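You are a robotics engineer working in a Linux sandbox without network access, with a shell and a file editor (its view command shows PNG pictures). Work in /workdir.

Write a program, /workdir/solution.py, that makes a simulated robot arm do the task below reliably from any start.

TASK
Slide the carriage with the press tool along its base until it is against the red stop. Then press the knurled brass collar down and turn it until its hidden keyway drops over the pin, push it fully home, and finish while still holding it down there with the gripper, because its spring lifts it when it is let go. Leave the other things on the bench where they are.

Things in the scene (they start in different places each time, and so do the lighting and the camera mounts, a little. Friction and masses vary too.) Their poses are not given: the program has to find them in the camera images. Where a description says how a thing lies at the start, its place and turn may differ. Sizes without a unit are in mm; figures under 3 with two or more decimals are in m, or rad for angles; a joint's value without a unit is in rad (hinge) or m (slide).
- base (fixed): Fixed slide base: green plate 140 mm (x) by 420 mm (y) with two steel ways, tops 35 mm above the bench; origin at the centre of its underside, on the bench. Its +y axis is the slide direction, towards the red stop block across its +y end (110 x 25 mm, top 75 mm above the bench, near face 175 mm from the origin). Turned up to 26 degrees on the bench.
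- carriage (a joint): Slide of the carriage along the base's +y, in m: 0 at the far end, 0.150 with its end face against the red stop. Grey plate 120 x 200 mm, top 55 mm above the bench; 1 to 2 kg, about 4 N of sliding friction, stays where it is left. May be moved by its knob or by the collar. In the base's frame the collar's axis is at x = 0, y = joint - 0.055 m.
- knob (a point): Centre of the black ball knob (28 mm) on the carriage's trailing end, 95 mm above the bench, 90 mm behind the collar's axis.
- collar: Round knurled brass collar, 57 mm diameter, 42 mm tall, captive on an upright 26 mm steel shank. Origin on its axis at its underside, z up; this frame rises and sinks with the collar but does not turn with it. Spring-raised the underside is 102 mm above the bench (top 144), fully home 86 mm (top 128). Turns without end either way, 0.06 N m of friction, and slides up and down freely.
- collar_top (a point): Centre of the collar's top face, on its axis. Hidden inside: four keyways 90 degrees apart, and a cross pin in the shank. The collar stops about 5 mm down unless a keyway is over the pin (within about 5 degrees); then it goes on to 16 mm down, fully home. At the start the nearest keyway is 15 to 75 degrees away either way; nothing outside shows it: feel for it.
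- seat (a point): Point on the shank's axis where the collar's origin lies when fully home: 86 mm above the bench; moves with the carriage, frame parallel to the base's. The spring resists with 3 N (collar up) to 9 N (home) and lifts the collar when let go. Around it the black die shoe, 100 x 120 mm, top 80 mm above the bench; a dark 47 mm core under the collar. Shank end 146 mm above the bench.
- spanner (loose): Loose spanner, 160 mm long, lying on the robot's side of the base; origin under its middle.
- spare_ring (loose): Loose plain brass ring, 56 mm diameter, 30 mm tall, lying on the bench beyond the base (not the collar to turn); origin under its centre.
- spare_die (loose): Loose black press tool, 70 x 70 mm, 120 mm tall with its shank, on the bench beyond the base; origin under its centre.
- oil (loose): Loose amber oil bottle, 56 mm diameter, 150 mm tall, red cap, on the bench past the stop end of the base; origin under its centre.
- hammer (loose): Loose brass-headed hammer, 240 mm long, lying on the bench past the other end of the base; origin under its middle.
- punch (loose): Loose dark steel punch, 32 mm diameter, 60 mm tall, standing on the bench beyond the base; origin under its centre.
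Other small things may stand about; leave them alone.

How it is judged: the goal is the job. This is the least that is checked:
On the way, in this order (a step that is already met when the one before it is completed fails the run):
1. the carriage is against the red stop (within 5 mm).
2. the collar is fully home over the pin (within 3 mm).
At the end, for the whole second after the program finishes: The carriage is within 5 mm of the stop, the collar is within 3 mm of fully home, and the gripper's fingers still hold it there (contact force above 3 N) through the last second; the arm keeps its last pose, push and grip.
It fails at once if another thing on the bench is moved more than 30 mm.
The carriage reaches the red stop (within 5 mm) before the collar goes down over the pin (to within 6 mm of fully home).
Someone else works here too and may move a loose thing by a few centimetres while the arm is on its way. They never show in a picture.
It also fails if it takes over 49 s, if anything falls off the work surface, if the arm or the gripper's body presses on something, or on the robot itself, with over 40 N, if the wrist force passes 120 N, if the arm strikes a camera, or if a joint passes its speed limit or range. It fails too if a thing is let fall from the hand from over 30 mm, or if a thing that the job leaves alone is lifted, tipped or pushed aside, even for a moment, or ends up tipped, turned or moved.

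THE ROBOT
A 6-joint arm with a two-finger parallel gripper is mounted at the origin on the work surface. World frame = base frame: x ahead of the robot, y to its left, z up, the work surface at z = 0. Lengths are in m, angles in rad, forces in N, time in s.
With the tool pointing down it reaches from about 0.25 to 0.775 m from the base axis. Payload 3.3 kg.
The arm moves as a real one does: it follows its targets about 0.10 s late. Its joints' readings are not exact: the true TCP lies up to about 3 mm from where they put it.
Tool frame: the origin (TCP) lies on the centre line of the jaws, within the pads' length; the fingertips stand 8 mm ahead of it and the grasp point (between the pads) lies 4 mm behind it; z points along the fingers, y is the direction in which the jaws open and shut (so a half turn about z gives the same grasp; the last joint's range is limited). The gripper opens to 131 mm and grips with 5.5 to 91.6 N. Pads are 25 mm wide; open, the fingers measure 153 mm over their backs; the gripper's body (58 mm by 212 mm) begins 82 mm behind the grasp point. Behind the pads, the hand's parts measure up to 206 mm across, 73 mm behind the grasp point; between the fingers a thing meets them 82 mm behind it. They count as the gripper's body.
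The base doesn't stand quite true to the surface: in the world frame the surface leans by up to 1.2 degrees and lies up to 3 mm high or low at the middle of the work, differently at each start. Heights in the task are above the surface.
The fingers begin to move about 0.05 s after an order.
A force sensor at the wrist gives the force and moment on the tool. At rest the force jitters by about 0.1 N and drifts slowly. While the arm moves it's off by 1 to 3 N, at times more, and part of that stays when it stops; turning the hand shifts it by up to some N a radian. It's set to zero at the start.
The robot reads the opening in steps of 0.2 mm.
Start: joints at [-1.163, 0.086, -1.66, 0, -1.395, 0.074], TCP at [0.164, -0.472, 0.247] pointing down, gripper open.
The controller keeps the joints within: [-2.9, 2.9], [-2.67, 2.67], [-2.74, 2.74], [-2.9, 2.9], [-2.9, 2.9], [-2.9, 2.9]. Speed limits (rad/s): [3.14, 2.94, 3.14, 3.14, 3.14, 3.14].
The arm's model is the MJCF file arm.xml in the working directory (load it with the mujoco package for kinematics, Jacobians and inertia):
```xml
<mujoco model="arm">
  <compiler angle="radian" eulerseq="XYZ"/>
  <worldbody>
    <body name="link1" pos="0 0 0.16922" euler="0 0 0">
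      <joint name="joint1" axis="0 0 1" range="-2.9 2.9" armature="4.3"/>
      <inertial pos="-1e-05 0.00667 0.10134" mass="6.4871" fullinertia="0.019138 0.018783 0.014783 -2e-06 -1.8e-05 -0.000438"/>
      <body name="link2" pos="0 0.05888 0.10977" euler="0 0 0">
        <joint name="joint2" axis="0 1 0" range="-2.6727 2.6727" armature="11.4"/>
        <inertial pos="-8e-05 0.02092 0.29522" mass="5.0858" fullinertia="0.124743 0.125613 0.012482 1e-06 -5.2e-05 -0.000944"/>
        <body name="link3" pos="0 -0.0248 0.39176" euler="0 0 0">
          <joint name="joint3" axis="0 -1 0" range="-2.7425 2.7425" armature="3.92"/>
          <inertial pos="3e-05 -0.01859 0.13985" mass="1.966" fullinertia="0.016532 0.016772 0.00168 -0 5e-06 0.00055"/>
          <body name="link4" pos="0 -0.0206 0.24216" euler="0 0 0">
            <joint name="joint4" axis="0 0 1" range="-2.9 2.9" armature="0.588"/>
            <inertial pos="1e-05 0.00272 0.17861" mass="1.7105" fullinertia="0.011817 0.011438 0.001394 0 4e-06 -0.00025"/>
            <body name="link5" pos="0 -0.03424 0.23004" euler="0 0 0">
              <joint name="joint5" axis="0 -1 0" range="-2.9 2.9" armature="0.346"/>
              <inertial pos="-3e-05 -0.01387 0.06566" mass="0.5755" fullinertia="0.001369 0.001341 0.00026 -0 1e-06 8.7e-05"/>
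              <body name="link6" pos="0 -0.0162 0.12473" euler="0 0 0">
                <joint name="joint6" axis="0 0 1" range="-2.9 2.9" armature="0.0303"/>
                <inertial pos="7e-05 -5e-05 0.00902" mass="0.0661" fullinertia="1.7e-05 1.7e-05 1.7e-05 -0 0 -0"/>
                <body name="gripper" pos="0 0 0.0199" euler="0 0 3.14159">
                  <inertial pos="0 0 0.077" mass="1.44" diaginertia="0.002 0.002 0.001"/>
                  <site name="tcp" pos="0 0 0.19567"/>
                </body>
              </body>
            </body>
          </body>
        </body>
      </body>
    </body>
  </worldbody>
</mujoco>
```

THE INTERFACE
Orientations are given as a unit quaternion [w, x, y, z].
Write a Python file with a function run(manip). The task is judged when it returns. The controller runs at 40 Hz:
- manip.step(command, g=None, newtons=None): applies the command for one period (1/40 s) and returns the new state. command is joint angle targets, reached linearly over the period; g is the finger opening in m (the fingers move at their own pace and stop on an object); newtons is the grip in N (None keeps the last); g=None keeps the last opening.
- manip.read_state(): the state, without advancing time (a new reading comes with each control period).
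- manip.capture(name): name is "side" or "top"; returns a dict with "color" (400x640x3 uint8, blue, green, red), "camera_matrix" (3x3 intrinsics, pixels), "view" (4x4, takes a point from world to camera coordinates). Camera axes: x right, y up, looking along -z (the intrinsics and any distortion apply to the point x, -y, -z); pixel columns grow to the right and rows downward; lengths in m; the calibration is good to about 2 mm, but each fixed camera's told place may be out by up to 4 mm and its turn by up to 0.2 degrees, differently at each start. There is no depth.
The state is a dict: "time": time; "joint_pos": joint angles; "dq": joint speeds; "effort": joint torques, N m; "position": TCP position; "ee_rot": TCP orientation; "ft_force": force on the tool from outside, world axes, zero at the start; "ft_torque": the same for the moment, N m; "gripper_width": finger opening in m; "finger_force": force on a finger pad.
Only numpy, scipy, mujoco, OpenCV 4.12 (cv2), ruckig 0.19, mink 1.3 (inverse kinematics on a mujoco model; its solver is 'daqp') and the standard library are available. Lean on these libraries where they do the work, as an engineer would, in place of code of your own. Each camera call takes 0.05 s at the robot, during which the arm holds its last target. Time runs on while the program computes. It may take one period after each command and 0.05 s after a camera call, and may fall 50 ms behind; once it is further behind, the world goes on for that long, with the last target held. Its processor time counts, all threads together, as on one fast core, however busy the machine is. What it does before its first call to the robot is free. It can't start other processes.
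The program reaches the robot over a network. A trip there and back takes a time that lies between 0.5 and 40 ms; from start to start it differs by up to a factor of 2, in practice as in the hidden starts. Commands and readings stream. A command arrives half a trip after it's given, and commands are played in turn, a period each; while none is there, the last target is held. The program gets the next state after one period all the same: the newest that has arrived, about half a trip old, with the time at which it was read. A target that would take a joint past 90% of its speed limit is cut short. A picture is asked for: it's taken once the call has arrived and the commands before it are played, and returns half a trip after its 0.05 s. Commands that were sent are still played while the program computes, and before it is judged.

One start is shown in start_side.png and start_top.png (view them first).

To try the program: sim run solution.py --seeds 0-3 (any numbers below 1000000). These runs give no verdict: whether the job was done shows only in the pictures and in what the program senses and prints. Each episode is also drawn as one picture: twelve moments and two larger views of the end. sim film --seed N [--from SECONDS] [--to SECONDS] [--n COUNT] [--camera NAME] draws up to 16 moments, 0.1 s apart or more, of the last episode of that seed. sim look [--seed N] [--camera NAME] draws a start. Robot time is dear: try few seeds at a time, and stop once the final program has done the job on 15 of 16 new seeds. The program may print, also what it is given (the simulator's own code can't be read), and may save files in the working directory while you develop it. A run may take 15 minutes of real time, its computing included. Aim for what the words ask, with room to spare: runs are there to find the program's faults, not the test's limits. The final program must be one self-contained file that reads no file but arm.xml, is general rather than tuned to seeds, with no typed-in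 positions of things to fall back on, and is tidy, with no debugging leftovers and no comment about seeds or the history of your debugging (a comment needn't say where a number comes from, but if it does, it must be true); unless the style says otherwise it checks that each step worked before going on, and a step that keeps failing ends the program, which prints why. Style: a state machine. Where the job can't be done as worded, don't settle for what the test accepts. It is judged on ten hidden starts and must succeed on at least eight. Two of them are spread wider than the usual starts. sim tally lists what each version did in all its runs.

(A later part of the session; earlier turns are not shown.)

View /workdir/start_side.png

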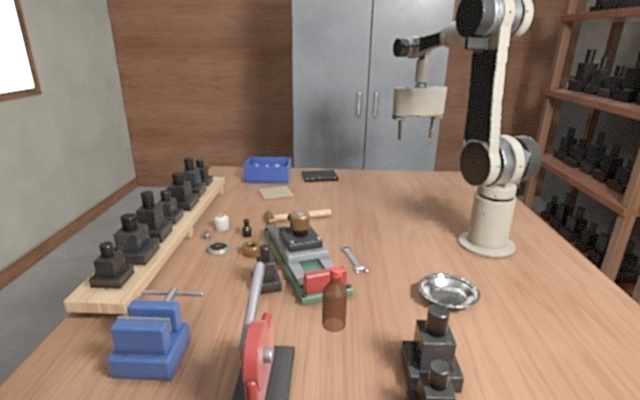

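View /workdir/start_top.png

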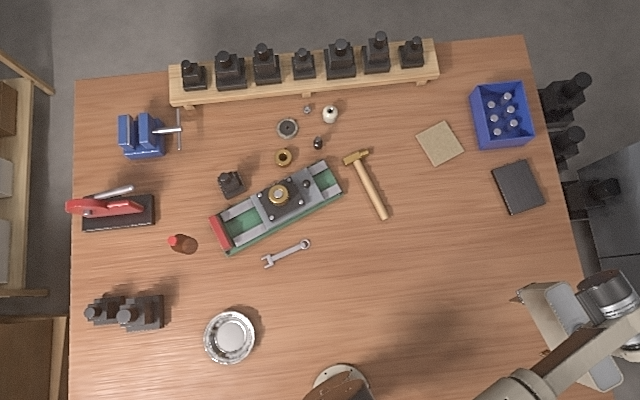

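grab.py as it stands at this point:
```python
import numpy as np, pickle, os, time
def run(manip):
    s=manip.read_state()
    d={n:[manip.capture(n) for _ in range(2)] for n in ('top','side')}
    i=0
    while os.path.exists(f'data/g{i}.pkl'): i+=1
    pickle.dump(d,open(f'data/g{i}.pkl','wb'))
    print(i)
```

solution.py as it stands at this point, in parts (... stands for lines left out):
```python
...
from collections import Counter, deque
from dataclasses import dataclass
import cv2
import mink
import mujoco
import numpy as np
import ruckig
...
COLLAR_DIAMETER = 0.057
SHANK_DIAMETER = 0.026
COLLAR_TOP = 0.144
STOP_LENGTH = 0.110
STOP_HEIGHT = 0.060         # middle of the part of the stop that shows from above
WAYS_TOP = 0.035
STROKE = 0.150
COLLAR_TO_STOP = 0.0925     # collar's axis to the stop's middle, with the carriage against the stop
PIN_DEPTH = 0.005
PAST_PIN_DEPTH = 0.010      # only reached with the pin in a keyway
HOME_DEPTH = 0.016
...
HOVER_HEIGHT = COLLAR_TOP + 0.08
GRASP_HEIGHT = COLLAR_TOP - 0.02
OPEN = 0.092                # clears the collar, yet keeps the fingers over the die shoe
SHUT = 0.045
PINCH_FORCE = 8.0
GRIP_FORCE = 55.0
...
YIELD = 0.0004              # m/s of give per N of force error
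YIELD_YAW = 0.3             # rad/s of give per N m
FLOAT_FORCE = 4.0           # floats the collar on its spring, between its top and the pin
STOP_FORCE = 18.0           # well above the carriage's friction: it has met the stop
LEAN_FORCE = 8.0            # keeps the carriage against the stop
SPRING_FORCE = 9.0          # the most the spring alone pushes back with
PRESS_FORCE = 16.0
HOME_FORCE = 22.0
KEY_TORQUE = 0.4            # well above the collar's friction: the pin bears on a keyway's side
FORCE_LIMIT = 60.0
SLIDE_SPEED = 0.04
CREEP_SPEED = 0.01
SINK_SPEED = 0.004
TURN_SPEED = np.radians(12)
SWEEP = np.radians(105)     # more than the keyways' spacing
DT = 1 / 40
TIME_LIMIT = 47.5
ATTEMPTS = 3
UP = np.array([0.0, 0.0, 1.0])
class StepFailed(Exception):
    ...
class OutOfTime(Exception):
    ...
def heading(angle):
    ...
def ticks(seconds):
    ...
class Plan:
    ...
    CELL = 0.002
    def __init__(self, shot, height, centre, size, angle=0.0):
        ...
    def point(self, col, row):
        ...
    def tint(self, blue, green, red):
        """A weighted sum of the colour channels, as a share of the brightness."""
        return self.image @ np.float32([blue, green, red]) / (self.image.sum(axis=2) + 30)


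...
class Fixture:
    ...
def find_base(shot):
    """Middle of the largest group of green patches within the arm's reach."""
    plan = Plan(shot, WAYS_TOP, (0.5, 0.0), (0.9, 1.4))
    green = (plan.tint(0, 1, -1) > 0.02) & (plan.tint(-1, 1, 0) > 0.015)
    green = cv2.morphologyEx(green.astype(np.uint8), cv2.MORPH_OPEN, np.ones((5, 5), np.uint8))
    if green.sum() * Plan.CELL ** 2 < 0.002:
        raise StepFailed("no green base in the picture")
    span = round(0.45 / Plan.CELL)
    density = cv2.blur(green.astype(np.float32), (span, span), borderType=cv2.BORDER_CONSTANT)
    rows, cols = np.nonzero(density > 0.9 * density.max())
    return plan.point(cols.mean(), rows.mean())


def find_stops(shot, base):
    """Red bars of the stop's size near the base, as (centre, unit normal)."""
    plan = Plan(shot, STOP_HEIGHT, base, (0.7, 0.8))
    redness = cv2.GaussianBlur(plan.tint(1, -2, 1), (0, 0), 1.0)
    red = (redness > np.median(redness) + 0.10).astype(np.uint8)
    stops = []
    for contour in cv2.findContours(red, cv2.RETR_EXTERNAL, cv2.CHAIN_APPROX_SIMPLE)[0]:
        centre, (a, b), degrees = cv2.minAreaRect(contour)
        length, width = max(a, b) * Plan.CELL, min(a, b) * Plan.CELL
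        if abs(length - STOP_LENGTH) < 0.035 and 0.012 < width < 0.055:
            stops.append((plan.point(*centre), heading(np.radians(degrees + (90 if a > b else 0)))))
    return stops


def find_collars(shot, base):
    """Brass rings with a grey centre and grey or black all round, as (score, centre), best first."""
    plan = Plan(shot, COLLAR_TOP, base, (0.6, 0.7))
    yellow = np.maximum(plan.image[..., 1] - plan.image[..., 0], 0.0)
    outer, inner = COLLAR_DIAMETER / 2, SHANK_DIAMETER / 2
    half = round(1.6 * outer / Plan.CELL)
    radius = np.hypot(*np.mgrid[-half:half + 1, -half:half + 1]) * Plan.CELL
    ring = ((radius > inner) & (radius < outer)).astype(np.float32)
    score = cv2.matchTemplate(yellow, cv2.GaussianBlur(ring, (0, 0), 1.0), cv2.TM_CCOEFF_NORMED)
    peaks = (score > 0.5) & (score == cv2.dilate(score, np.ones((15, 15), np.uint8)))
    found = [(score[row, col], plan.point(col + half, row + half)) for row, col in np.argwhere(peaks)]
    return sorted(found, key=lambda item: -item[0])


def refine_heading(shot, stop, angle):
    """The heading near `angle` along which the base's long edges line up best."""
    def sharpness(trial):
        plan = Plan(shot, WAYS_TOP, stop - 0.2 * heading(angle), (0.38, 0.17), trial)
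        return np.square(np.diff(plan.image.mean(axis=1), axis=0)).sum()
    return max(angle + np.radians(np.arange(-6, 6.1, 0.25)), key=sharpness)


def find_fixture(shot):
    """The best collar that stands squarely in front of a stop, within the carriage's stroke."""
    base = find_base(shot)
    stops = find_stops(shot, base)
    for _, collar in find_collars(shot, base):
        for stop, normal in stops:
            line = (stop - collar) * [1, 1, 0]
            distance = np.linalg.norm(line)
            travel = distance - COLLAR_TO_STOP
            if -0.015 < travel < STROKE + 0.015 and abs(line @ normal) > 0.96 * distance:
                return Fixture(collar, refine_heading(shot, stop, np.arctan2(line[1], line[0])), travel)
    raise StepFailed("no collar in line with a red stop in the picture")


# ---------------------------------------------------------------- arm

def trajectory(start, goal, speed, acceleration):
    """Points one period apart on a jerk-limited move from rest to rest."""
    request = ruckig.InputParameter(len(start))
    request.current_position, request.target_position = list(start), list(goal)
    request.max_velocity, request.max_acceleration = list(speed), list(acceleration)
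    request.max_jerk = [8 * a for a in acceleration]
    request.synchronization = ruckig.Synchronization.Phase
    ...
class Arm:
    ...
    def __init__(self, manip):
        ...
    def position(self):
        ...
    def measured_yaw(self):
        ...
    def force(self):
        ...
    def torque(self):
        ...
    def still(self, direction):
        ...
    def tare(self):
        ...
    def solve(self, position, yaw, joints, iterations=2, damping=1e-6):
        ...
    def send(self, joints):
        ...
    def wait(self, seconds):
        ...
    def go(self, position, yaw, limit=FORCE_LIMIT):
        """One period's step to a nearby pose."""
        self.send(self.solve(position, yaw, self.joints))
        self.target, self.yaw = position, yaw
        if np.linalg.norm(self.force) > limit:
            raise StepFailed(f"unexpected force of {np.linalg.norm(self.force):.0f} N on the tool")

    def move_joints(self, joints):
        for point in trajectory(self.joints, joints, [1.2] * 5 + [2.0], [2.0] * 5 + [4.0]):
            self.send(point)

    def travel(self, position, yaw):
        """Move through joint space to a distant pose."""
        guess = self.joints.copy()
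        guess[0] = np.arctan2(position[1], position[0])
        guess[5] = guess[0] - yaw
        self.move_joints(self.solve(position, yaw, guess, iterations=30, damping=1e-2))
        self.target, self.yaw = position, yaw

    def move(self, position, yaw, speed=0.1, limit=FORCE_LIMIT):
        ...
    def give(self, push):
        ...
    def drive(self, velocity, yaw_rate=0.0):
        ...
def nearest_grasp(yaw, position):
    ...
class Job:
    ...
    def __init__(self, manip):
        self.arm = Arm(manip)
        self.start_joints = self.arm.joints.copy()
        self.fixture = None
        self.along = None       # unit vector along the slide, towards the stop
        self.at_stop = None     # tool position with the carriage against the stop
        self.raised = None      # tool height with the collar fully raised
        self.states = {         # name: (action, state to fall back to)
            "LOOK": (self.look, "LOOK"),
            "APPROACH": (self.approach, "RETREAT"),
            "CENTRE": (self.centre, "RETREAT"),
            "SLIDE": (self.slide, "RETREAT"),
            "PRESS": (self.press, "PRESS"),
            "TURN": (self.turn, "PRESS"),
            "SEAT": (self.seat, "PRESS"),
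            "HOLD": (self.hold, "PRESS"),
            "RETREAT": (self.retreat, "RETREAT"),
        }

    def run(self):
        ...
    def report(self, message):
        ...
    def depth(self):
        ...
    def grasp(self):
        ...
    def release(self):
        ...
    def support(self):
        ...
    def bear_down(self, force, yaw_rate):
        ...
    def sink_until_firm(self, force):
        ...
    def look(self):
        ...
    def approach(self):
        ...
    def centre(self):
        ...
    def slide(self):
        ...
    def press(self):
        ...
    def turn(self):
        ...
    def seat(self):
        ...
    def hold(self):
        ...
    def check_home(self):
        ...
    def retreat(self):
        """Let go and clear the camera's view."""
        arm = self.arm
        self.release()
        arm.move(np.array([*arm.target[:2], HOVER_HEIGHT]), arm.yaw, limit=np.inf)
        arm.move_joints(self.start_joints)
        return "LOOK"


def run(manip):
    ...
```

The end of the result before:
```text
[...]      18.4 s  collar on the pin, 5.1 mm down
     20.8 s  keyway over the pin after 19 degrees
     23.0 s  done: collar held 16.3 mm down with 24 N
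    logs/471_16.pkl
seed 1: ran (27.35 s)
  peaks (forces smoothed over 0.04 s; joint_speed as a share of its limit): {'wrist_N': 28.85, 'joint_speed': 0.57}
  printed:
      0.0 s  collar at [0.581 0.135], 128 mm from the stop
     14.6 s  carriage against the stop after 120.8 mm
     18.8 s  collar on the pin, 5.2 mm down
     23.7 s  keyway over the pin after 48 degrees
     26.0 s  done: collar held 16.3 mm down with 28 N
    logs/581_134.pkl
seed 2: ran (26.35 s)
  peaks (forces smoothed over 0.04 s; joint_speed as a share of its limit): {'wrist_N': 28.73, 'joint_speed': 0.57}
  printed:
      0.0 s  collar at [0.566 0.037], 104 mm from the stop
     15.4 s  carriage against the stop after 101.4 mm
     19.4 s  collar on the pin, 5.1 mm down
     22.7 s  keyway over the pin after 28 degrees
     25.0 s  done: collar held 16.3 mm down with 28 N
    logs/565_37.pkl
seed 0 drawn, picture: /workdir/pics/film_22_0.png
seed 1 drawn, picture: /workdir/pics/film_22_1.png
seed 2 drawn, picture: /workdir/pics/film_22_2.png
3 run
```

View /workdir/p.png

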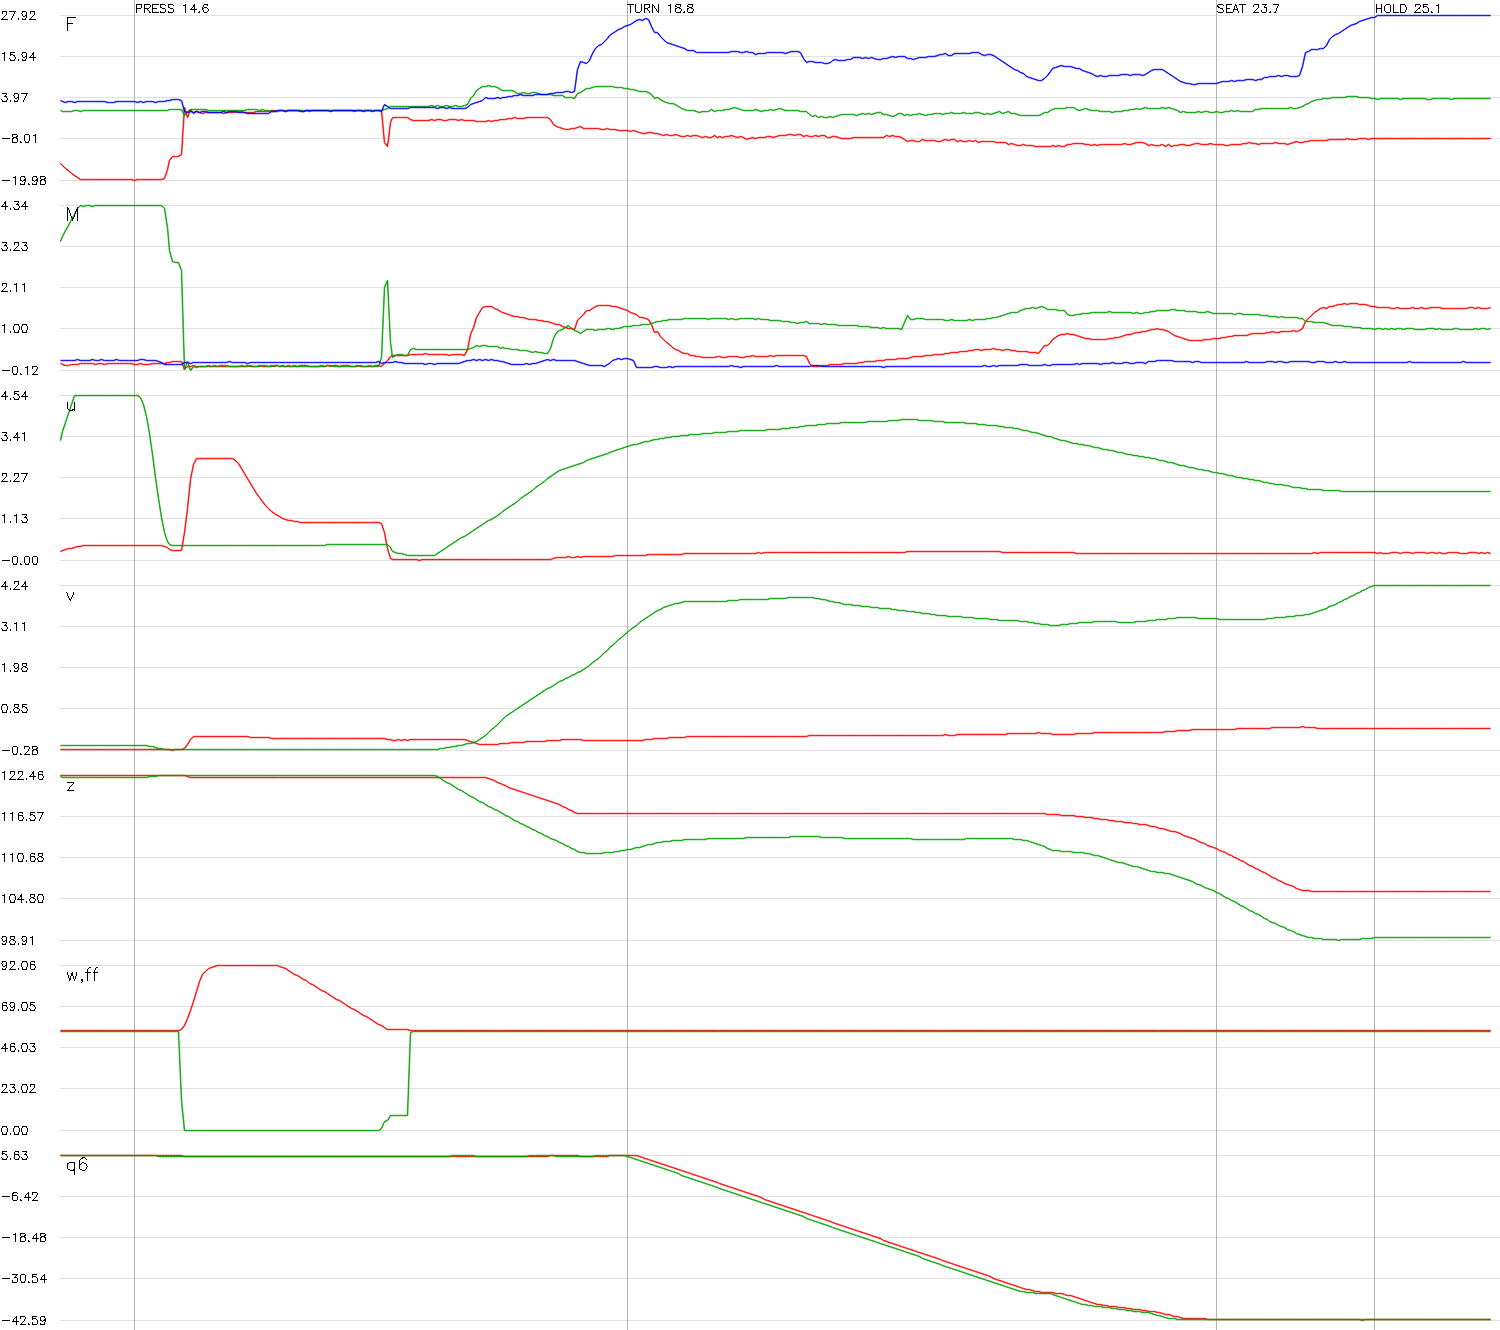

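```bash
cd /workdir; python - <<'E'
s=open('solution.py').read()
def rep(a,b):
    global s
    assert s.count(a)==1,a
    s=s.replace(a,b)
i=s.index("def refine_heading"); j=s.index("# ---------------------------------------------------------------- arm")
s=s[:i]+'''def refine_heading(shot, stop, angle):
    """The heading near `angle` along which the base's long edges line up best."""
    def sharpness(trial):
        plan = Plan(shot, WAYS_TOP, stop - 0.2 * heading(angle), (0.38, 0.17), trial)
        return np.square(np.diff(plan.image.mean(axis=1), axis=0)).sum()
    coarse = max(angle + np.radians(np.arange(-15, 16)), key=sharpness)
    return max(coarse + np.radians(np.linspace(-1, 1, 11)), key=sharpness)


def find_fixture(shot):
    """The best collar that stands on the centre line in front of a stop, within the carriage's stroke."""
    base = find_base(shot)
    stops = []
    for stop, normal in find_stops(shot, base):
        outwards = normal * np.sign(normal @ (stop - base))
        stops.append((stop, refine_heading(shot, stop, np.arctan2(outwards[1], outwards[0]))))
    for collar in find_collars(shot, base):
        for stop, angle in stops:
            travel = (stop - collar) @ heading(angle) - COLLAR_TO_STOP
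            aside = (stop - collar) @ heading(angle + np.pi / 2)
            if -0.015 < travel < STROKE + 0.02 and abs(aside) < 0.02:
                return Fixture(collar, angle, travel)
    raise StepFailed("no collar in line with a red stop in the picture")


'''+s[j:]
rep('''"""Brass rings with a grey centre and grey or black all round, as (score, centre), best first."""''','''"""Centres of yellow rings of the collar's size near the base, best match first."""''')
rep('''    found = [(score[row, col], plan.point(col + half, row + half)) for row, col in np.argwhere(peaks)]
    return sorted(found, key=lambda item: -item[0])
''','''    best_first = np.argwhere(peaks)[np.argsort(-score[peaks])]
    return [plan.point(col + half, row + half) for row, col in best_first]
''')
rep('"""Middle of the largest group of green patches within the arm\'s reach."""','"""Rough middle of the base: where the green patches within the arm\'s reach lie thickest."""')
rep('''    def move_joints(self, joints):
        for point in trajectory(self.joints, joints, [1.2] * 5 + [2.0], [2.0] * 5 + [4.0]):
            self.send(point)

''','')
rep('''        self.move_joints(self.solve(position, yaw, guess, iterations=30, damping=1e-2))
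''','''        goal = self.solve(position, yaw, guess, iterations=30, damping=1e-2)
        for joints in trajectory(self.joints, goal, [1.2] * 5 + [2.0], [2.0] * 5 + [4.0]):
            self.send(joints)
''')
rep("        self.start_joints = self.arm.joints.copy()\n","        self.start_pose = (self.arm.target, self.arm.yaw)\n")
rep("arm.move_joints(self.start_joints)","arm.travel(*self.start_pose)")
open('solution.py','w').write(s)
E
cat > stress.py <<'E'
import pickle,glob
from solution import *
rng=np.random.default_rng(0); bad=0;n=0;W=[]
for i in range(14):
    s=pickle.load(open(f'data/g{i}.pkl','rb'))['top'][0]; f=find_fixture(s); b=find_base(s)
    (st,nm),=find_stops(s,b)
    print(i,f.collar.round(3),round(np.degrees(f.angle),1),round(f.travel,3),'normal err',round(np.degrees(np.arcsin(nm@heading(f.angle+np.pi/2))),1),'aside',round((st-f.collar)@heading(f.angle+np.pi/2),4),'base->stop',round((st-b)@heading(f.angle),3))
    for k in range(25):
        gain=rng.uniform(.35,1.5); c=rng.uniform(-.15,.15); tint=np.array([1+c,1+rng.uniform(-.04,.04),1-c]); sat=rng.uniform(.7,1.15)
        im=s['color'].astype(float); m=im.mean(2,keepdims=True); im=(m+(im-m)*sat)*gain*tint+rng.normal(0,3,im.shape)
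        t=dict(s,color=np.clip(im,0,255).astype('u1')); n+=1
        try:
            g=find_fixture(t); e=(np.linalg.norm(g.collar-f.collar)*1e3,abs(np.degrees(g.angle-f.angle)),abs(g.travel-f.travel)*1e3); W.append(e)
            if e[0]>5 or e[1]>2 or e[2]>8: print('   off',np.round(e,1),round(gain,2),tint.round(2),round(sat,2)); bad+=1
        except StepFailed as e: print('   ',e,round(gain,2),tint.round(2),round(sat,2)); bad+=1
print(bad,n,np.max(W,0))
E
python stress.py
```

```text
0 [0.581 0.135 0.144] 113.0 0.128 normal err -0.8 aside 0.0 base->stop 0.201
    no green base in the picture 1.08 [0.93 0.96 1.07] 0.71
    no green base in the picture 0.39 [1.07 1.01 0.93] 0.88
    no green base in the picture 1.37 [1.11 0.96 0.89] 0.79
    no green base in the picture 0.35 [0.89 0.96 1.11] 0.94
    no green base in the picture 0.6 [1.1  1.02 0.9 ] 0.86
    no green base in the picture 0.36 [1.11 1.01 0.89] 0.92
    no green base in the picture 0.37 [1.12 0.96 0.88] 1.05
   off [6.4 0.  0.6] 1.37 [1.05 0.99 0.95] 0.92
1 [0.472 0.016 0.144] 65.1 0.087 normal err -0.4 aside -0.0034 base->stop 0.205
    no green base in the picture 1.04 [1.1 1.  0.9] 0.86
    no green base in the picture 0.68 [1.13 1.03 0.87] 0.93
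    no green base in the picture 0.83 [1.12 0.99 0.88] 1.15
    no green base in the picture 0.71 [1.1  0.96 0.9 ] 0.83
    no green base in the picture 0.68 [0.87 0.98 1.13] 0.73
    no green base in the picture 0.51 [1.05 0.98 0.95] 0.79
    no green base in the picture 0.49 [1.05 1.02 0.95] 0.85
    no green base in the picture 0.58 [1.13 1.01 0.87] 0.74
    no green base in the picture 1.2 [1.15 1.   0.85] 0.73
    no green base in the picture 0.87 [1.13 0.98 0.87] 1.04
2 [0.566 0.037 0.144] 68.8 0.104 normal err 2.8 aside -0.0027 base->stop 0.209
    no green base in the picture 0.37 [1.08 0.96 0.92] 0.86
    no green base in the picture 1.06 [1.12 1.01 0.88] 0.92
    no green base in the picture 1.31 [1.14 1.01 0.86] 0.76
    no green base in the picture 1.32 [0.86 0.98 1.14] 0.82
    no green base in the picture 1.24 [1.15 0.97 0.85] 0.81
    no green base in the picture 0.39 [0.92 0.96 1.08] 0.92
    no green base in the picture 0.55 [1.   0.98 1.  ] 0.74
    no green base in the picture 1.18 [0.87 1.   1.13] 0.78
    no green base in the picture 0.55 [1.04 0.97 0.96] 1.13
    no green base in the picture 1.18 [1.14 0.98 0.86] 0.96
    no green base in the picture 1.37 [1.14 0.99 0.86] 1.13
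    no collar in line with a red stop in the picture 1.4 [1.14 1.04 0.86] 0.97
3 [ 0.553 -0.004  0.144] 78.5 0.147 normal err 2.0 aside -0.0002 base->stop 0.203
    no green base in the picture 0.42 [0.92 0.99 1.08] 0.74
    no collar in line with a red stop in the picture 0.74 [0.91 0.98 1.09] 0.79
    no green base in the picture 1.05 [1.14 0.98 0.86] 0.8
    no green base in the picture 1.0 [1.13 1.01 0.87] 0.89
    no green base in the picture 0.64 [0.88 1.02 1.12] 0.71
    no green base in the picture 0.47 [0.92 0.96 1.08] 0.76
    no collar in line with a red stop in the picture 0.91 [0.99 0.98 1.01] 0.73
    no green base in the picture 0.39 [0.86 0.98 1.14] 0.82
    no green base in the picture 1.35 [1.09 0.98 0.91] 0.75
    no green base in the picture 0.48 [1.14 1.01 0.86] 0.77
4 [0.544 0.002 0.144] 94.3 0.142 normal err 1.4 aside -0.005 base->stop 0.2
    no green base in the picture 1.39 [1.11 1.01 0.89] 0.89
    no green base in the picture 0.8 [1.08 0.98 0.92] 0.79
    no green base in the picture 1.36 [1.15 1.01 0.85] 0.87
    no green base in the picture 1.06 [1.07 0.96 0.93] 0.8
5 [0.676 0.016 0.144] 68.4 0.1 normal err -0.2 aside -0.0012 base->stop 0.206
    no green base in the picture 0.8 [1.11 1.   0.89] 1.13
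    no green base in the picture 0.49 [0.95 0.97 1.05] 0.77
    no green base in the picture 0.65 [1.11 0.98 0.89] 0.74
    no green base in the picture 0.68 [0.89 1.01 1.11] 0.71
    no green base in the picture 0.83 [1.08 0.96 0.92] 0.74
    no green base in the picture 0.99 [1.12 0.98 0.88] 1.05
    no green base in the picture 1.19 [1.15 1.02 0.85] 0.81
    no green base in the picture 0.62 [1.09 0.96 0.91] 0.99
6 [0.526 0.084 0.144] 83.9 0.073 normal err -0.2 aside -0.003 base->stop 0.214
    no green base in the picture 1.49 [1.11 0.97 0.89] 0.76
    no green base in the picture 1.06 [1.15 1.02 0.85] 1.0
    no green base in the picture 1.14 [1.14 0.97 0.86] 0.78
    no green base in the picture 0.72 [1.09 0.97 0.91] 1.07
    no green base in the picture 1.15 [0.87 0.97 1.13] 0.79
    no green base in the picture 0.48 [1.12 1.   0.88] 1.06
    no green base in the picture 1.06 [0.87 0.98 1.13] 1.07
    no green base in the picture 1.15 [1.07 0.97 0.93] 0.81
    no green base in the picture 0.53 [0.88 0.96 1.12] 0.84
    no green base in the picture 1.0 [1.15 0.99 0.85] 1.01
7 [0.436 0.07  0.144] 104.6 0.08 normal err -1.4 aside 0.0004 base->stop 0.205
    no green base in the picture 0.9 [0.87 0.98 1.13] 0.73
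    no green base in the picture 0.45 [1.06 0.98 0.94] 0.94
    no green base in the picture 1.18 [1.05 0.99 0.95] 0.85
    no green base in the picture 0.68 [1.1  1.03 0.9 ] 0.79
    no green base in the picture 0.41 [1.12 0.99 0.88] 1.0
    no green base in the picture 0.6 [1.14 0.97 0.86] 0.72
    no green base in the picture 0.38 [1.06 1.   0.94] 0.81
    no green base in the picture 0.94 [1.12 1.   0.88] 1.04
    no green base in the picture 0.52 [1.14 0.98 0.86] 0.96
    no green base in the picture 0.55 [1.08 0.97 0.92] 1.09
    no green base in the picture 1.07 [1.12 1.03 0.88] 0.79
    no green base in the picture 0.6 [1.09 1.   0.91] 0.73
    no green base in the picture 0.96 [1.13 0.97 0.87] 0.86
    no green base in the picture 1.15 [1.06 0.96 0.94] 0.78
8 [0.466 0.014 0.144] 76.0 0.129 normal err 0.8 aside -0.0054 base->stop 0.207
    no green base in the picture 1.47 [1.14 0.97 0.86] 0.7
    no green base in the picture 0.99 [0.9  0.97 1.1 ] 0.85
    no green base in the picture 0.42 [1.05 1.04 0.95] 0.8
    no green base in the picture 0.39 [0.9  0.98 1.1 ] 0.7
    no green base in the picture 0.46 [1.1  1.02 0.9 ] 0.86
    no green base in the picture 0.87 [1.05 1.   0.95] 0.86
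    no green base in the picture 0.45 [1.04 1.   0.96] 0.78
    no green base in the picture 1.16 [1.11 1.02 0.89] 1.04
    no green base in the picture 0.79 [1.12 1.01 0.88] 0.94
    no green base in the picture 0.4 [1.14 0.96 0.86] 0.71
    no green base in the picture 0.4 [0.86 0.97 1.14] 1.07
    no green base in the picture 0.55 [1.05 0.96 0.95] 0.91
9 [0.569 0.032 0.144] 104.2 0.092 normal err -0.2 aside -0.0006 base->stop 0.204
    no green base in the picture 1.22 [1.13 1.01 0.87] 0.72
    no green base in the picture 0.37 [1.11 1.02 0.89] 0.87
    no green base in the picture 0.82 [1.15 0.99 0.85] 0.75
    no green base in the picture 0.9 [1.1  0.97 0.9 ] 1.01
    no green base in the picture 0.7 [1.12 1.01 0.88] 0.84
10 [ 0.662 -0.049  0.144] 71.8 0.109 normal err -0.2 aside -0.0017 base->stop 0.211
    no green base in the picture 1.11 [1.11 1.01 0.89] 1.01
    no green base in the picture 1.05 [1.11 0.98 0.89] 0.93
    no green base in the picture 1.25 [1.09 0.97 0.91] 0.81
    no green base in the picture 0.38 [1.09 0.99 0.91] 1.01
    no green base in the picture 0.38 [1.1  0.97 0.9 ] 0.99
    no green base in the picture 0.84 [0.88 1.01 1.12] 0.96
    no green base in the picture 0.81 [1.14 1.04 0.86] 0.82
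    no green base in the picture 0.56 [1.06 0.99 0.94] 0.79
    no green base in the picture 0.89 [1.13 0.96 0.87] 0.85
    no green base in the picture 0.7 [0.9  0.98 1.1 ] 0.97
11 [ 0.576 -0.005  0.144] 73.4 0.122 normal err 2.0 aside -0.0027 base->stop 0.21
    no green base in the picture 1.23 [1.06 0.99 0.94] 0.85
    no green base in the picture 0.48 [1.1  0.97 0.9 ] 0.86
    no green base in the picture 0.7 [0.86 1.   1.14] 0.73
    no green base in the picture 0.65 [1.1  1.02 0.9 ] 0.78
    no green base in the picture 0.58 [1.13 1.02 0.87] 1.05
    no green base in the picture 0.39 [1.12 0.97 0.88] 0.93
    no green base in the picture 0.59 [1.07 0.98 0.93] 0.84
    no green base in the picture 0.76 [1.08 0.97 0.92] 0.74
12 [ 0.583 -0.106  0.144] 66.0 0.137 normal err 0.4 aside -0.0031 base->stop 0.208
    no green base in the picture 0.53 [1.03 0.96 0.97] 0.92
    no green base in the picture 0.88 [1.12 1.   0.88] 1.04
    no green base in the picture 1.14 [1.13 1.   0.87] 0.91
    no green base in the picture 0.89 [1.11 0.98 0.89] 0.89
    no collar in line with a red stop in the picture 0.76 [1.13 1.03 0.87] 0.9
    no green base in the picture 0.61 [1.13 0.97 0.87] 0.98
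    no green base in the picture 0.6 [1.1  1.02 0.9 ] 0.96
    no green base in the picture 1.23 [1.1  0.97 0.9 ] 0.91
    no green base in the picture 1.45 [1.07 0.98 0.93] 0.93
    no green base in the picture 0.39 [0.85 1.04 1.15] 0.83
    no green base in the picture 0.96 [1.07 0.99 0.93] 0.73
13 [0.616 0.036 0.144] 77.5 0.143 normal err 2.6 aside -0.0021 base->stop 0.209
    no green base in the picture 1.23 [1.05 1.01 0.95] 0.7
    no collar in line with a red stop in the picture 0.69 [0.94 0.99 1.06] 0.87
    no collar in line with a red stop in the picture 0.79 [0.97 1.03 1.03] 0.82
    no collar in line with a red stop in the picture 1.35 [1.07 1.03 0.93] 0.88
    no collar in line with a red stop in the picture 0.99 [1.   1.01 1.  ] 0.76
    no collar in line with a red stop in the picture 1.24 [0.97 0.97 1.03] 0.85
    no collar in line with a red stop in the picture 0.85 [0.98 0.98 1.02] 0.72
    no collar in line with a red stop in the picture 0.87 [0.96 0.96 1.04] 0.94
    no green base in the picture 1.03 [0.88 1.01 1.12] 0.7
    no green base in the picture 1.01 [0.89 0.97 1.11] 0.73
    no green base in the picture 1.3 [1.09 1.02 0.91] 0.77
    no collar in line with a red stop in the picture 1.32 [1.   1.04 1.  ] 0.99
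    no green base in the picture 1.15 [0.86 0.96 1.14] 1.01
135 350 [6.3810588  0.19572392 6.98323905]
```

```bash
cd /workdir; python - <<'E'
s=open('solution.py').read()
def rep(a,b):
    global s
    assert s.count(a)==1,a
    s=s.replace(a,b)
rep('''        """A weighted sum of the colour channels, as a share of the brightness."""
        return self.image @ np.float32([blue, green, red]) / (self.image.sum(axis=2) + 30)
''','''        """A weighted sum of the colour channels as a share of the brightness, less that of the bench."""
        smooth = cv2.GaussianBlur(self.image, (0, 0), 1.0)
        share = smooth @ np.float32([blue, green, red]) / (smooth.sum(axis=2) + 15)
        return share - np.median(share)
''')
rep("green = (plan.tint(0, 1, -1) > 0.02) & (plan.tint(-1, 1, 0) > 0.015)","green = (plan.tint(-1, 2, -1) > 0.07) & (plan.tint(0, 1, -1) > 0.10)")
rep('''    redness = cv2.GaussianBlur(plan.tint(1, -2, 1), (0, 0), 1.0)
    red = (redness > np.median(redness) + 0.10).astype(np.uint8)
    stops = []
    for contour in cv2.findContours(red, cv2.RETR_EXTERNAL, cv2.CHAIN_APPROX_SIMPLE)[0]:
        centre, (a, b), degrees = cv2.minAreaRect(contour)
        length, width = max(a, b) * Plan.CELL, min(a, b) * Plan.CELL
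        if abs(length - STOP_LENGTH) < 0.035 and 0.012 < width < 0.055:
            stops.append((plan.point(*centre), heading(np.radians(degrees + (90 if a > b else 0)))))
    return stops
''','''    redness = plan.tint(1, -2, 1)
    stops = []
    for threshold in (0.14, 0.10, 0.07, 0.05):
        red = (redness > threshold).astype(np.uint8)
        for contour in cv2.findContours(red, cv2.RETR_EXTERNAL, cv2.CHAIN_APPROX_SIMPLE)[0]:
            centre, (a, b), degrees = cv2.minAreaRect(contour)
            length, width = max(a, b) * Plan.CELL, min(a, b) * Plan.CELL
            middle = plan.point(*centre)
            known = any(np.linalg.norm(middle - other) < 0.03 for other, _ in stops)
            if not known and -0.01 < length - STOP_LENGTH < 0.035 and 0.018 < width < 0.055:
                stops.append((middle, heading(np.radians(degrees + (90 if a > b else 0)))))
    return stops
''')
open('solution.py','w').write(s)
E
sed -i 's/(st,nm),=find_stops(s,b)/S=find_stops(s,b); st,nm=min(S,key=lambda x:np.linalg.norm(x[0]-b)); print(len(S),end=" ")/' stress.py; python stress.py
```

```text
1 0 [0.582 0.135 0.144] 113.0 0.129 normal err -0.8 aside 0.0011 base->stop 0.197
   off [9.2 0.1 0.9] 1.37 [1.11 0.96 0.89] 0.79
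    no collar in line with a red stop in the picture 1.29 [0.87 0.97 1.13] 1.11
   off [6.9 0.1 0.6] 1.37 [1.05 0.99 0.95] 0.92
1 1 [0.472 0.017 0.144] 65.0 0.086 normal err 0.2 aside -0.0024 base->stop 0.204
    no green base in the picture 1.49 [0.92 1.   1.08] 0.88
1 2 [0.566 0.036 0.144] 68.8 0.103 normal err -0.6 aside -0.0024 base->stop 0.208
1 3 [ 0.553 -0.004  0.144] 78.5 0.146 normal err 1.6 aside 0.0005 base->stop 0.203
1 4 [0.544 0.001 0.144] 94.3 0.142 normal err 2.8 aside -0.006 base->stop 0.199
1 5 [0.675 0.016 0.144] 68.4 0.1 normal err -0.2 aside -0.0027 base->stop 0.206
1 6 [0.525 0.084 0.144] 83.9 0.073 normal err -0.2 aside -0.004 base->stop 0.21
1 7 [0.435 0.07  0.144] 104.8 0.079 normal err -1.2 aside -0.0004 base->stop 0.204
    no collar in line with a red stop in the picture 1.32 [0.85 1.03 1.15] 1.11
    no collar in line with a red stop in the picture 1.38 [0.93 0.97 1.07] 1.13
1 8 [0.468 0.014 0.144] 75.8 0.128 normal err 0.8 aside -0.0041 base->stop 0.207
    no green base in the picture 0.4 [1.14 0.96 0.86] 0.71
1 9 [0.57  0.032 0.144] 104.2 0.092 normal err 0.2 aside 0.0001 base->stop 0.203
    no green base in the picture 1.49 [0.88 1.01 1.12] 0.87
    no collar in line with a red stop in the picture 1.16 [0.93 1.01 1.07] 1.1
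    no collar in line with a red stop in the picture 1.16 [0.9  0.99 1.1 ] 0.92
    no collar in line with a red stop in the picture 1.2 [0.89 0.98 1.11] 0.87
1 10 [ 0.661 -0.05   0.144] 71.8 0.11 normal err -0.2 aside -0.0026 base->stop 0.207
1 11 [ 0.577 -0.005  0.144] 73.3 0.121 normal err 0.8 aside 0.0006 base->stop 0.207
1 12 [ 0.582 -0.105  0.144] 66.0 0.136 normal err 0.4 aside -0.0048 base->stop 0.205
1 13 [0.616 0.037 0.144] 77.5 0.142 normal err 3.0 aside -0.0005 base->stop 0.207
    no collar in line with a red stop in the picture 1.15 [0.86 0.96 1.14] 1.01
12 350 [9.24462065 0.2        3.97815945]
```

```bash
cd /workdir; sed -i 's/for threshold in (0.14, 0.10, 0.07, 0.05)/for threshold in (0.20, 0.14, 0.10, 0.07, 0.05)/' solution.py; python stress.py | grep -v aside
cat solution.py wrap.txt > dev.py; cat >> dev.py <<'E'

# fault injection: first look 40 mm off (finger lands on collar), second 9 mm off each way; first turn cut short
_ff=find_fixture; _n=[0]
def find_fixture(shot):
    f=_ff(shot); _n[0]+=1
    if f.collar[0]>.55:
        if _n[0]==1: f.collar=f.collar+.04*heading(f.angle+np.pi/2)
    else: f.collar=f.collar-.007*heading(f.angle+np.pi/2)+.009*heading(f.angle); f.angle+=.05
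    return f
_t=Job.turn; _k=[0]
def _turn(self):
    global SWEEP
    _k[0]+=1; SWEEP=np.radians(4 if _k[0]==1 and self.fixture.collar[0]<.55 else 105); return _t(self)
Job.turn=_turn
E
sim run dev.py --seeds 0-1
```

```text
   off [9.2 0.1 0.9] 1.37 [1.11 0.96 0.89] 0.79
    no collar in line with a red stop in the picture 1.29 [0.87 0.97 1.13] 1.11
   off [6.9 0.1 0.6] 1.37 [1.05 0.99 0.95] 0.92
    no green base in the picture 1.49 [0.92 1.   1.08] 0.88
    no collar in line with a red stop in the picture 1.32 [0.85 1.03 1.15] 1.11
    no collar in line with a red stop in the picture 1.38 [0.93 0.97 1.07] 1.13
    no green base in the picture 0.4 [1.14 0.96 0.86] 0.71
    no green base in the picture 1.49 [0.88 1.01 1.12] 0.87
    no collar in line with a red stop in the picture 1.16 [0.93 1.01 1.07] 1.1
    no collar in line with a red stop in the picture 1.16 [0.9  0.99 1.1 ] 0.92
    no collar in line with a red stop in the picture 1.2 [0.89 0.98 1.11] 0.87
    no collar in line with a red stop in the picture 1.15 [0.86 0.96 1.14] 1.01
12 350 [9.24462065 0.2        3.97815945]
seed 0: ran (29.79 s)
  peaks (forces smoothed over 0.04 s; joint_speed as a share of its limit): {'wrist_N': 26.53, 'joint_speed': 0.57}
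  printed:
      0.0 s  collar at [0.482 0.023], 86 mm from the stop
     14.9 s  carriage against the stop after 74.3 mm
     19.7 s  collar on the pin, 5.3 mm down
     20.1 s  TURN failed: no keyway has taken the pin
     24.1 s  collar on the pin, 5.2 mm down
     26.4 s  keyway over the pin after 15 degrees
     28.5 s  done: collar held 16.3 mm down with 25 N
    logs/482_22.pkl
seed 1: ran (35.54 s)
  peaks (forces smoothed over 0.04 s; joint_speed as a share of its limit): {'wrist_N': 56.79, 'joint_speed': 0.57}
  printed:
      0.0 s  collar at [0.545 0.119], 129 mm from the stop
      3.8 s  APPROACH failed: unexpected force of 60 N on the tool
      7.2 s  collar at [0.581 0.133], 130 mm from the stop
     22.6 s  carriage against the stop after 122.2 mm
     27.0 s  collar on the pin, 5.2 mm down
     31.9 s  keyway over the pin after 47 degrees
     34.2 s  done: collar held 16.3 mm down with 27 N
    logs/581_133.pkl
seed 0 drawn, picture: /workdir/pics/film_24_0.png
seed 1 drawn, picture: /workdir/pics/film_24_1.png
2 run
```

```bash
cd /workdir; sed -i 's/for threshold in (0.20, 0.14/for threshold in (0.14/' solution.py; cat > dbg.py <<'E'
import pickle
from solution import *
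rows=[]
for i,gain,t in((9,1.16,[.9,.99,1.1]),(13,1.15,[.86,.96,1.14]),(7,1.38,[.93,.97,1.07])):
    s=pickle.load(open(f'data/g{i}.pkl','rb'))['top'][0]; f=find_fixture(s)
    s=dict(s,color=np.clip(s['color']*gain*np.array(t),0,255).astype('u1'))
    b=find_base(s); print(f.collar,b,find_stops(s,b),find_collars(s,b)[:2])
    p=Plan(s,.06,b,(.7,.8)); rows.append(np.hstack([p.image]+[np.repeat((x*500+128)[...,None],3,2) for x in (p.tint(1,-2,1),p.tint(0,1,-1),p.tint(1,-1,0))]))
cv2.imwrite('r.png',np.clip(np.vstack(rows),0,255).astype('u1'))
E
python dbg.py
```

View /workdir/r.png

```text
[0.56956451 0.03191686 0.144     ] [0.79715055 0.58087895 0.035     ] [(array([0.52478527, 0.21046704, 0.06      ]), array([-0.2544933 ,  0.96707454,  0.        ])), (array([0.94715055, 0.28087895, 0.06      ]), array([1., 0., 0.]))] [array([0.68315055, 0.67687895, 0.144     ]), array([1.02115055, 0.85687895, 0.144     ])]
[0.61612707 0.03697011 0.144     ] [0.72400551 0.48522248 0.035     ] [(array([0.66519817, 0.26558029, 0.06      ]), array([0.1713413 , 0.98521173, 0.        ]))] []
[0.43524029 0.06985727 0.144     ] [0.27896305 0.58215927 0.035     ] [(array([0.39269072, 0.23403265, 0.06      ]), array([-0.23560003,  0.9718501 ,  0.        ]))] [array([0.42896305, 0.87215927, 0.144     ])]
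```

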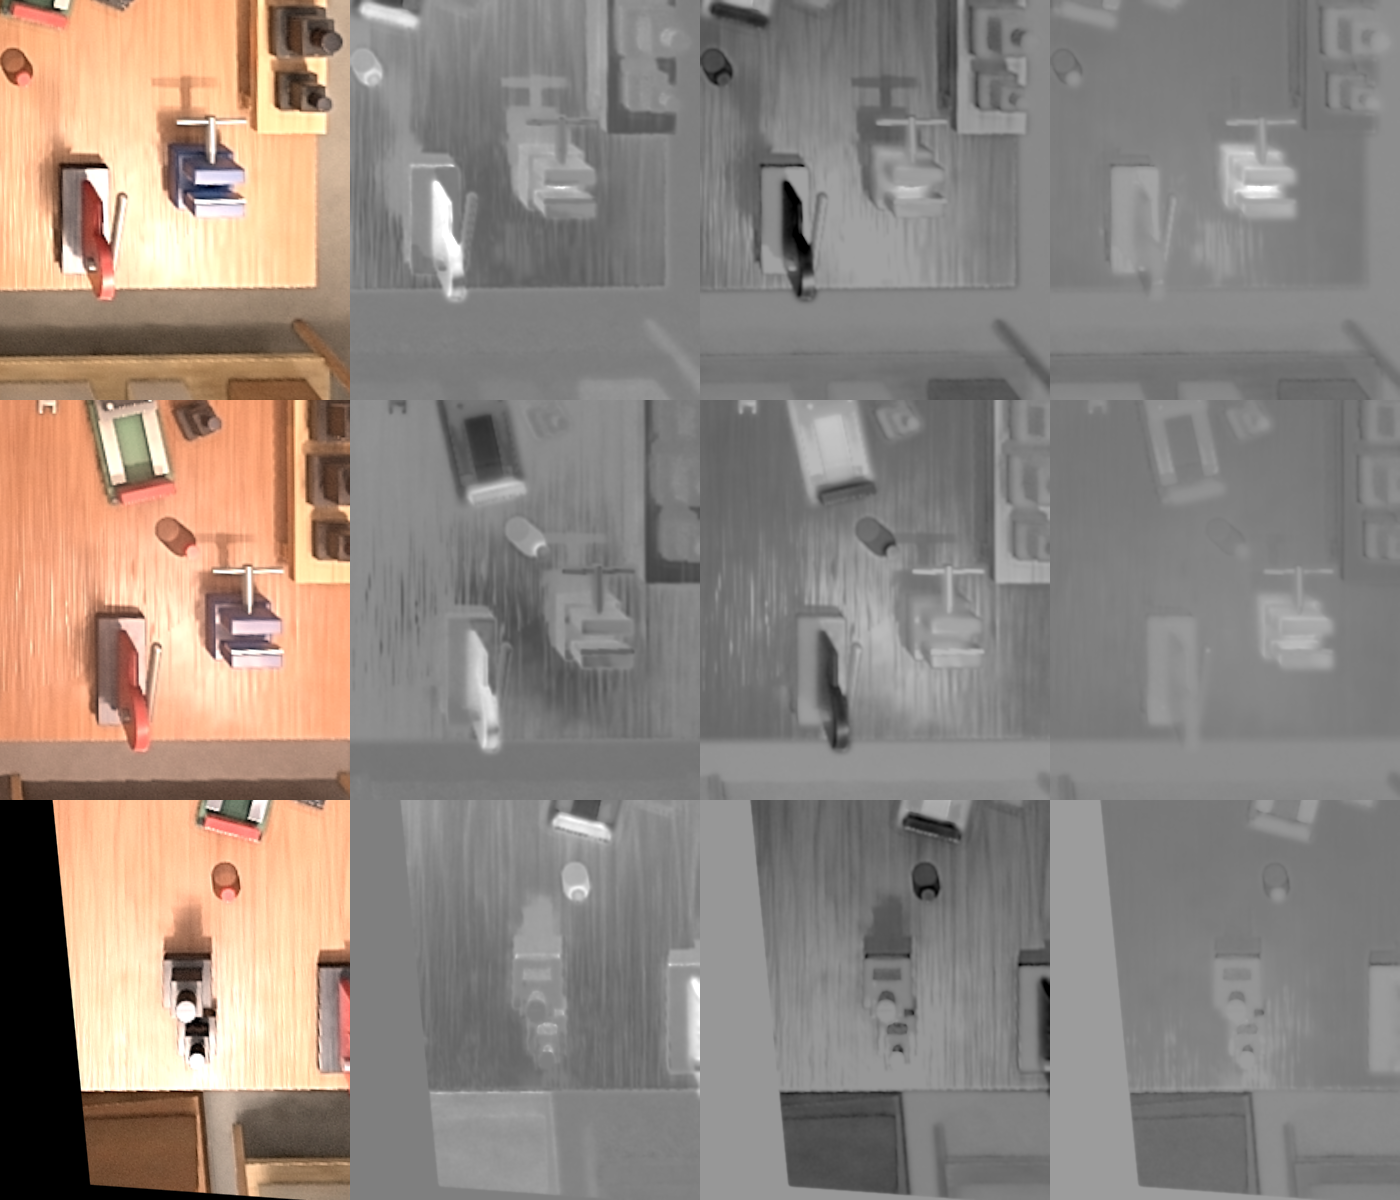

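```bash
cd /workdir; python - <<'E'
s=open('solution.py').read()
a="    green = (plan.tint(-1, 2, -1) > 0.07) & (plan.tint(0, 1, -1) > 0.10)\n"
assert a in s
s=s.replace(a,"    glare = plan.image[..., 2] > 235    # wood whose red channel clips would pass for green\n"+a.rstrip()+" & ~glare\n")
open('solution.py','w').write(s)
E
python stress.py | grep -v aside; sim run solution.py --seeds 100-107 | grep -v -e printed -e drawn
```

```text
   off [9.2 0.1 0.9] 1.37 [1.11 0.96 0.89] 0.79
   off [6.9 0.1 0.6] 1.37 [1.05 0.99 0.95] 0.92
    no green base in the picture 1.49 [0.92 1.   1.08] 0.88
    no green base in the picture 0.4 [1.14 0.96 0.86] 0.71
    no green base in the picture 1.49 [0.88 1.01 1.12] 0.87
5 350 [9.24462065 0.2        3.97815945]
seed 100: ran (26.85 s)
  peaks (forces smoothed over 0.04 s; joint_speed as a share of its limit): {'wrist_N': 29.66, 'joint_speed': 0.57}
      0.0 s  collar at [0.521 0.073], 72 mm from the stop
     15.2 s  carriage against the stop after 78.1 mm
     19.1 s  collar on the pin, 5.0 mm down
     23.3 s  keyway over the pin after 38 degrees
     25.5 s  done: collar held 16.2 mm down with 28 N
seed 101: ran (26.17 s)
  peaks (forces smoothed over 0.04 s; joint_speed as a share of its limit): {'wrist_N': 29.72, 'joint_speed': 0.57}
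      0.0 s  collar at [0.683 0.012], 124 mm from the stop
     15.8 s  carriage against the stop after 126.8 mm
     19.9 s  collar on the pin, 5.2 mm down
     22.5 s  keyway over the pin after 19 degrees
     24.9 s  done: collar held 16.3 mm down with 28 N
seed 102: ran (27.32 s)
  peaks (forces smoothed over 0.04 s; joint_speed as a share of its limit): {'wrist_N': 29.46, 'joint_speed': 0.57}
      0.0 s  collar at [ 0.629 -0.03 ], 97 mm from the stop
     14.8 s  carriage against the stop after 94.6 mm
     18.8 s  collar on the pin, 5.2 mm down
     23.7 s  keyway over the pin after 45 degrees
     26.0 s  done: collar held 16.3 mm down with 28 N
seed 103: ran (23.67 s)
  peaks (forces smoothed over 0.04 s; joint_speed as a share of its limit): {'wrist_N': 25.52, 'joint_speed': 0.57}
      0.0 s  collar at [ 0.46  -0.044], 80 mm from the stop
     13.9 s  carriage against the stop after 75.0 mm
     17.6 s  collar on the pin, 5.2 mm down
     20.2 s  keyway over the pin after 21 degrees
     22.4 s  done: collar held 16.3 mm down with 25 N
seed 104: ran (27.62 s)
  peaks (forces smoothed over 0.04 s; joint_speed as a share of its limit): {'wrist_N': 27.78, 'joint_speed': 0.57}
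      0.0 s  collar at [ 0.526 -0.033], 119 mm from the stop
     16.0 s  carriage against the stop after 120.4 mm
     20.5 s  collar on the pin, 5.2 mm down
     23.9 s  keyway over the pin after 28 degrees
     26.3 s  done: collar held 16.3 mm down with 27 N
seed 105: ran (29.85 s)
  peaks (forces smoothed over 0.04 s; joint_speed as a share of its limit): {'wrist_N': 29.88, 'joint_speed': 0.57}
      0.0 s  collar at [0.584 0.082], 118 mm from the stop
     16.2 s  carriage against the stop after 116.4 mm
     20.2 s  collar on the pin, 5.2 mm down
     26.2 s  keyway over the pin after 58 degrees
     28.5 s  done: collar held 16.3 mm down with 28 N
seed 106: ran (28.69 s)
  peaks (forces smoothed over 0.04 s; joint_speed as a share of its limit): {'wrist_N': 26.49, 'joint_speed': 0.57}
      0.0 s  collar at [ 0.503 -0.115], 71 mm from the stop
     14.7 s  carriage against the stop after 75.1 mm
     18.8 s  collar on the pin, 5.2 mm down
     25.1 s  keyway over the pin after 64 degrees
     27.4 s  done: collar held 16.3 mm down with 26 N
seed 107: ran (25.02 s)
  peaks (forces smoothed over 0.04 s; joint_speed as a share of its limit): {'wrist_N': 26.67, 'joint_speed': 0.57}
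      0.0 s  collar at [ 0.472 -0.129], 108 mm from the stop
     15.4 s  carriage against the stop after 115.2 mm
     19.0 s  collar on the pin, 5.2 mm down
     21.6 s  keyway over the pin after 19 degrees
     23.7 s  done: collar held 16.3 mm down with 26 N
8 run
```

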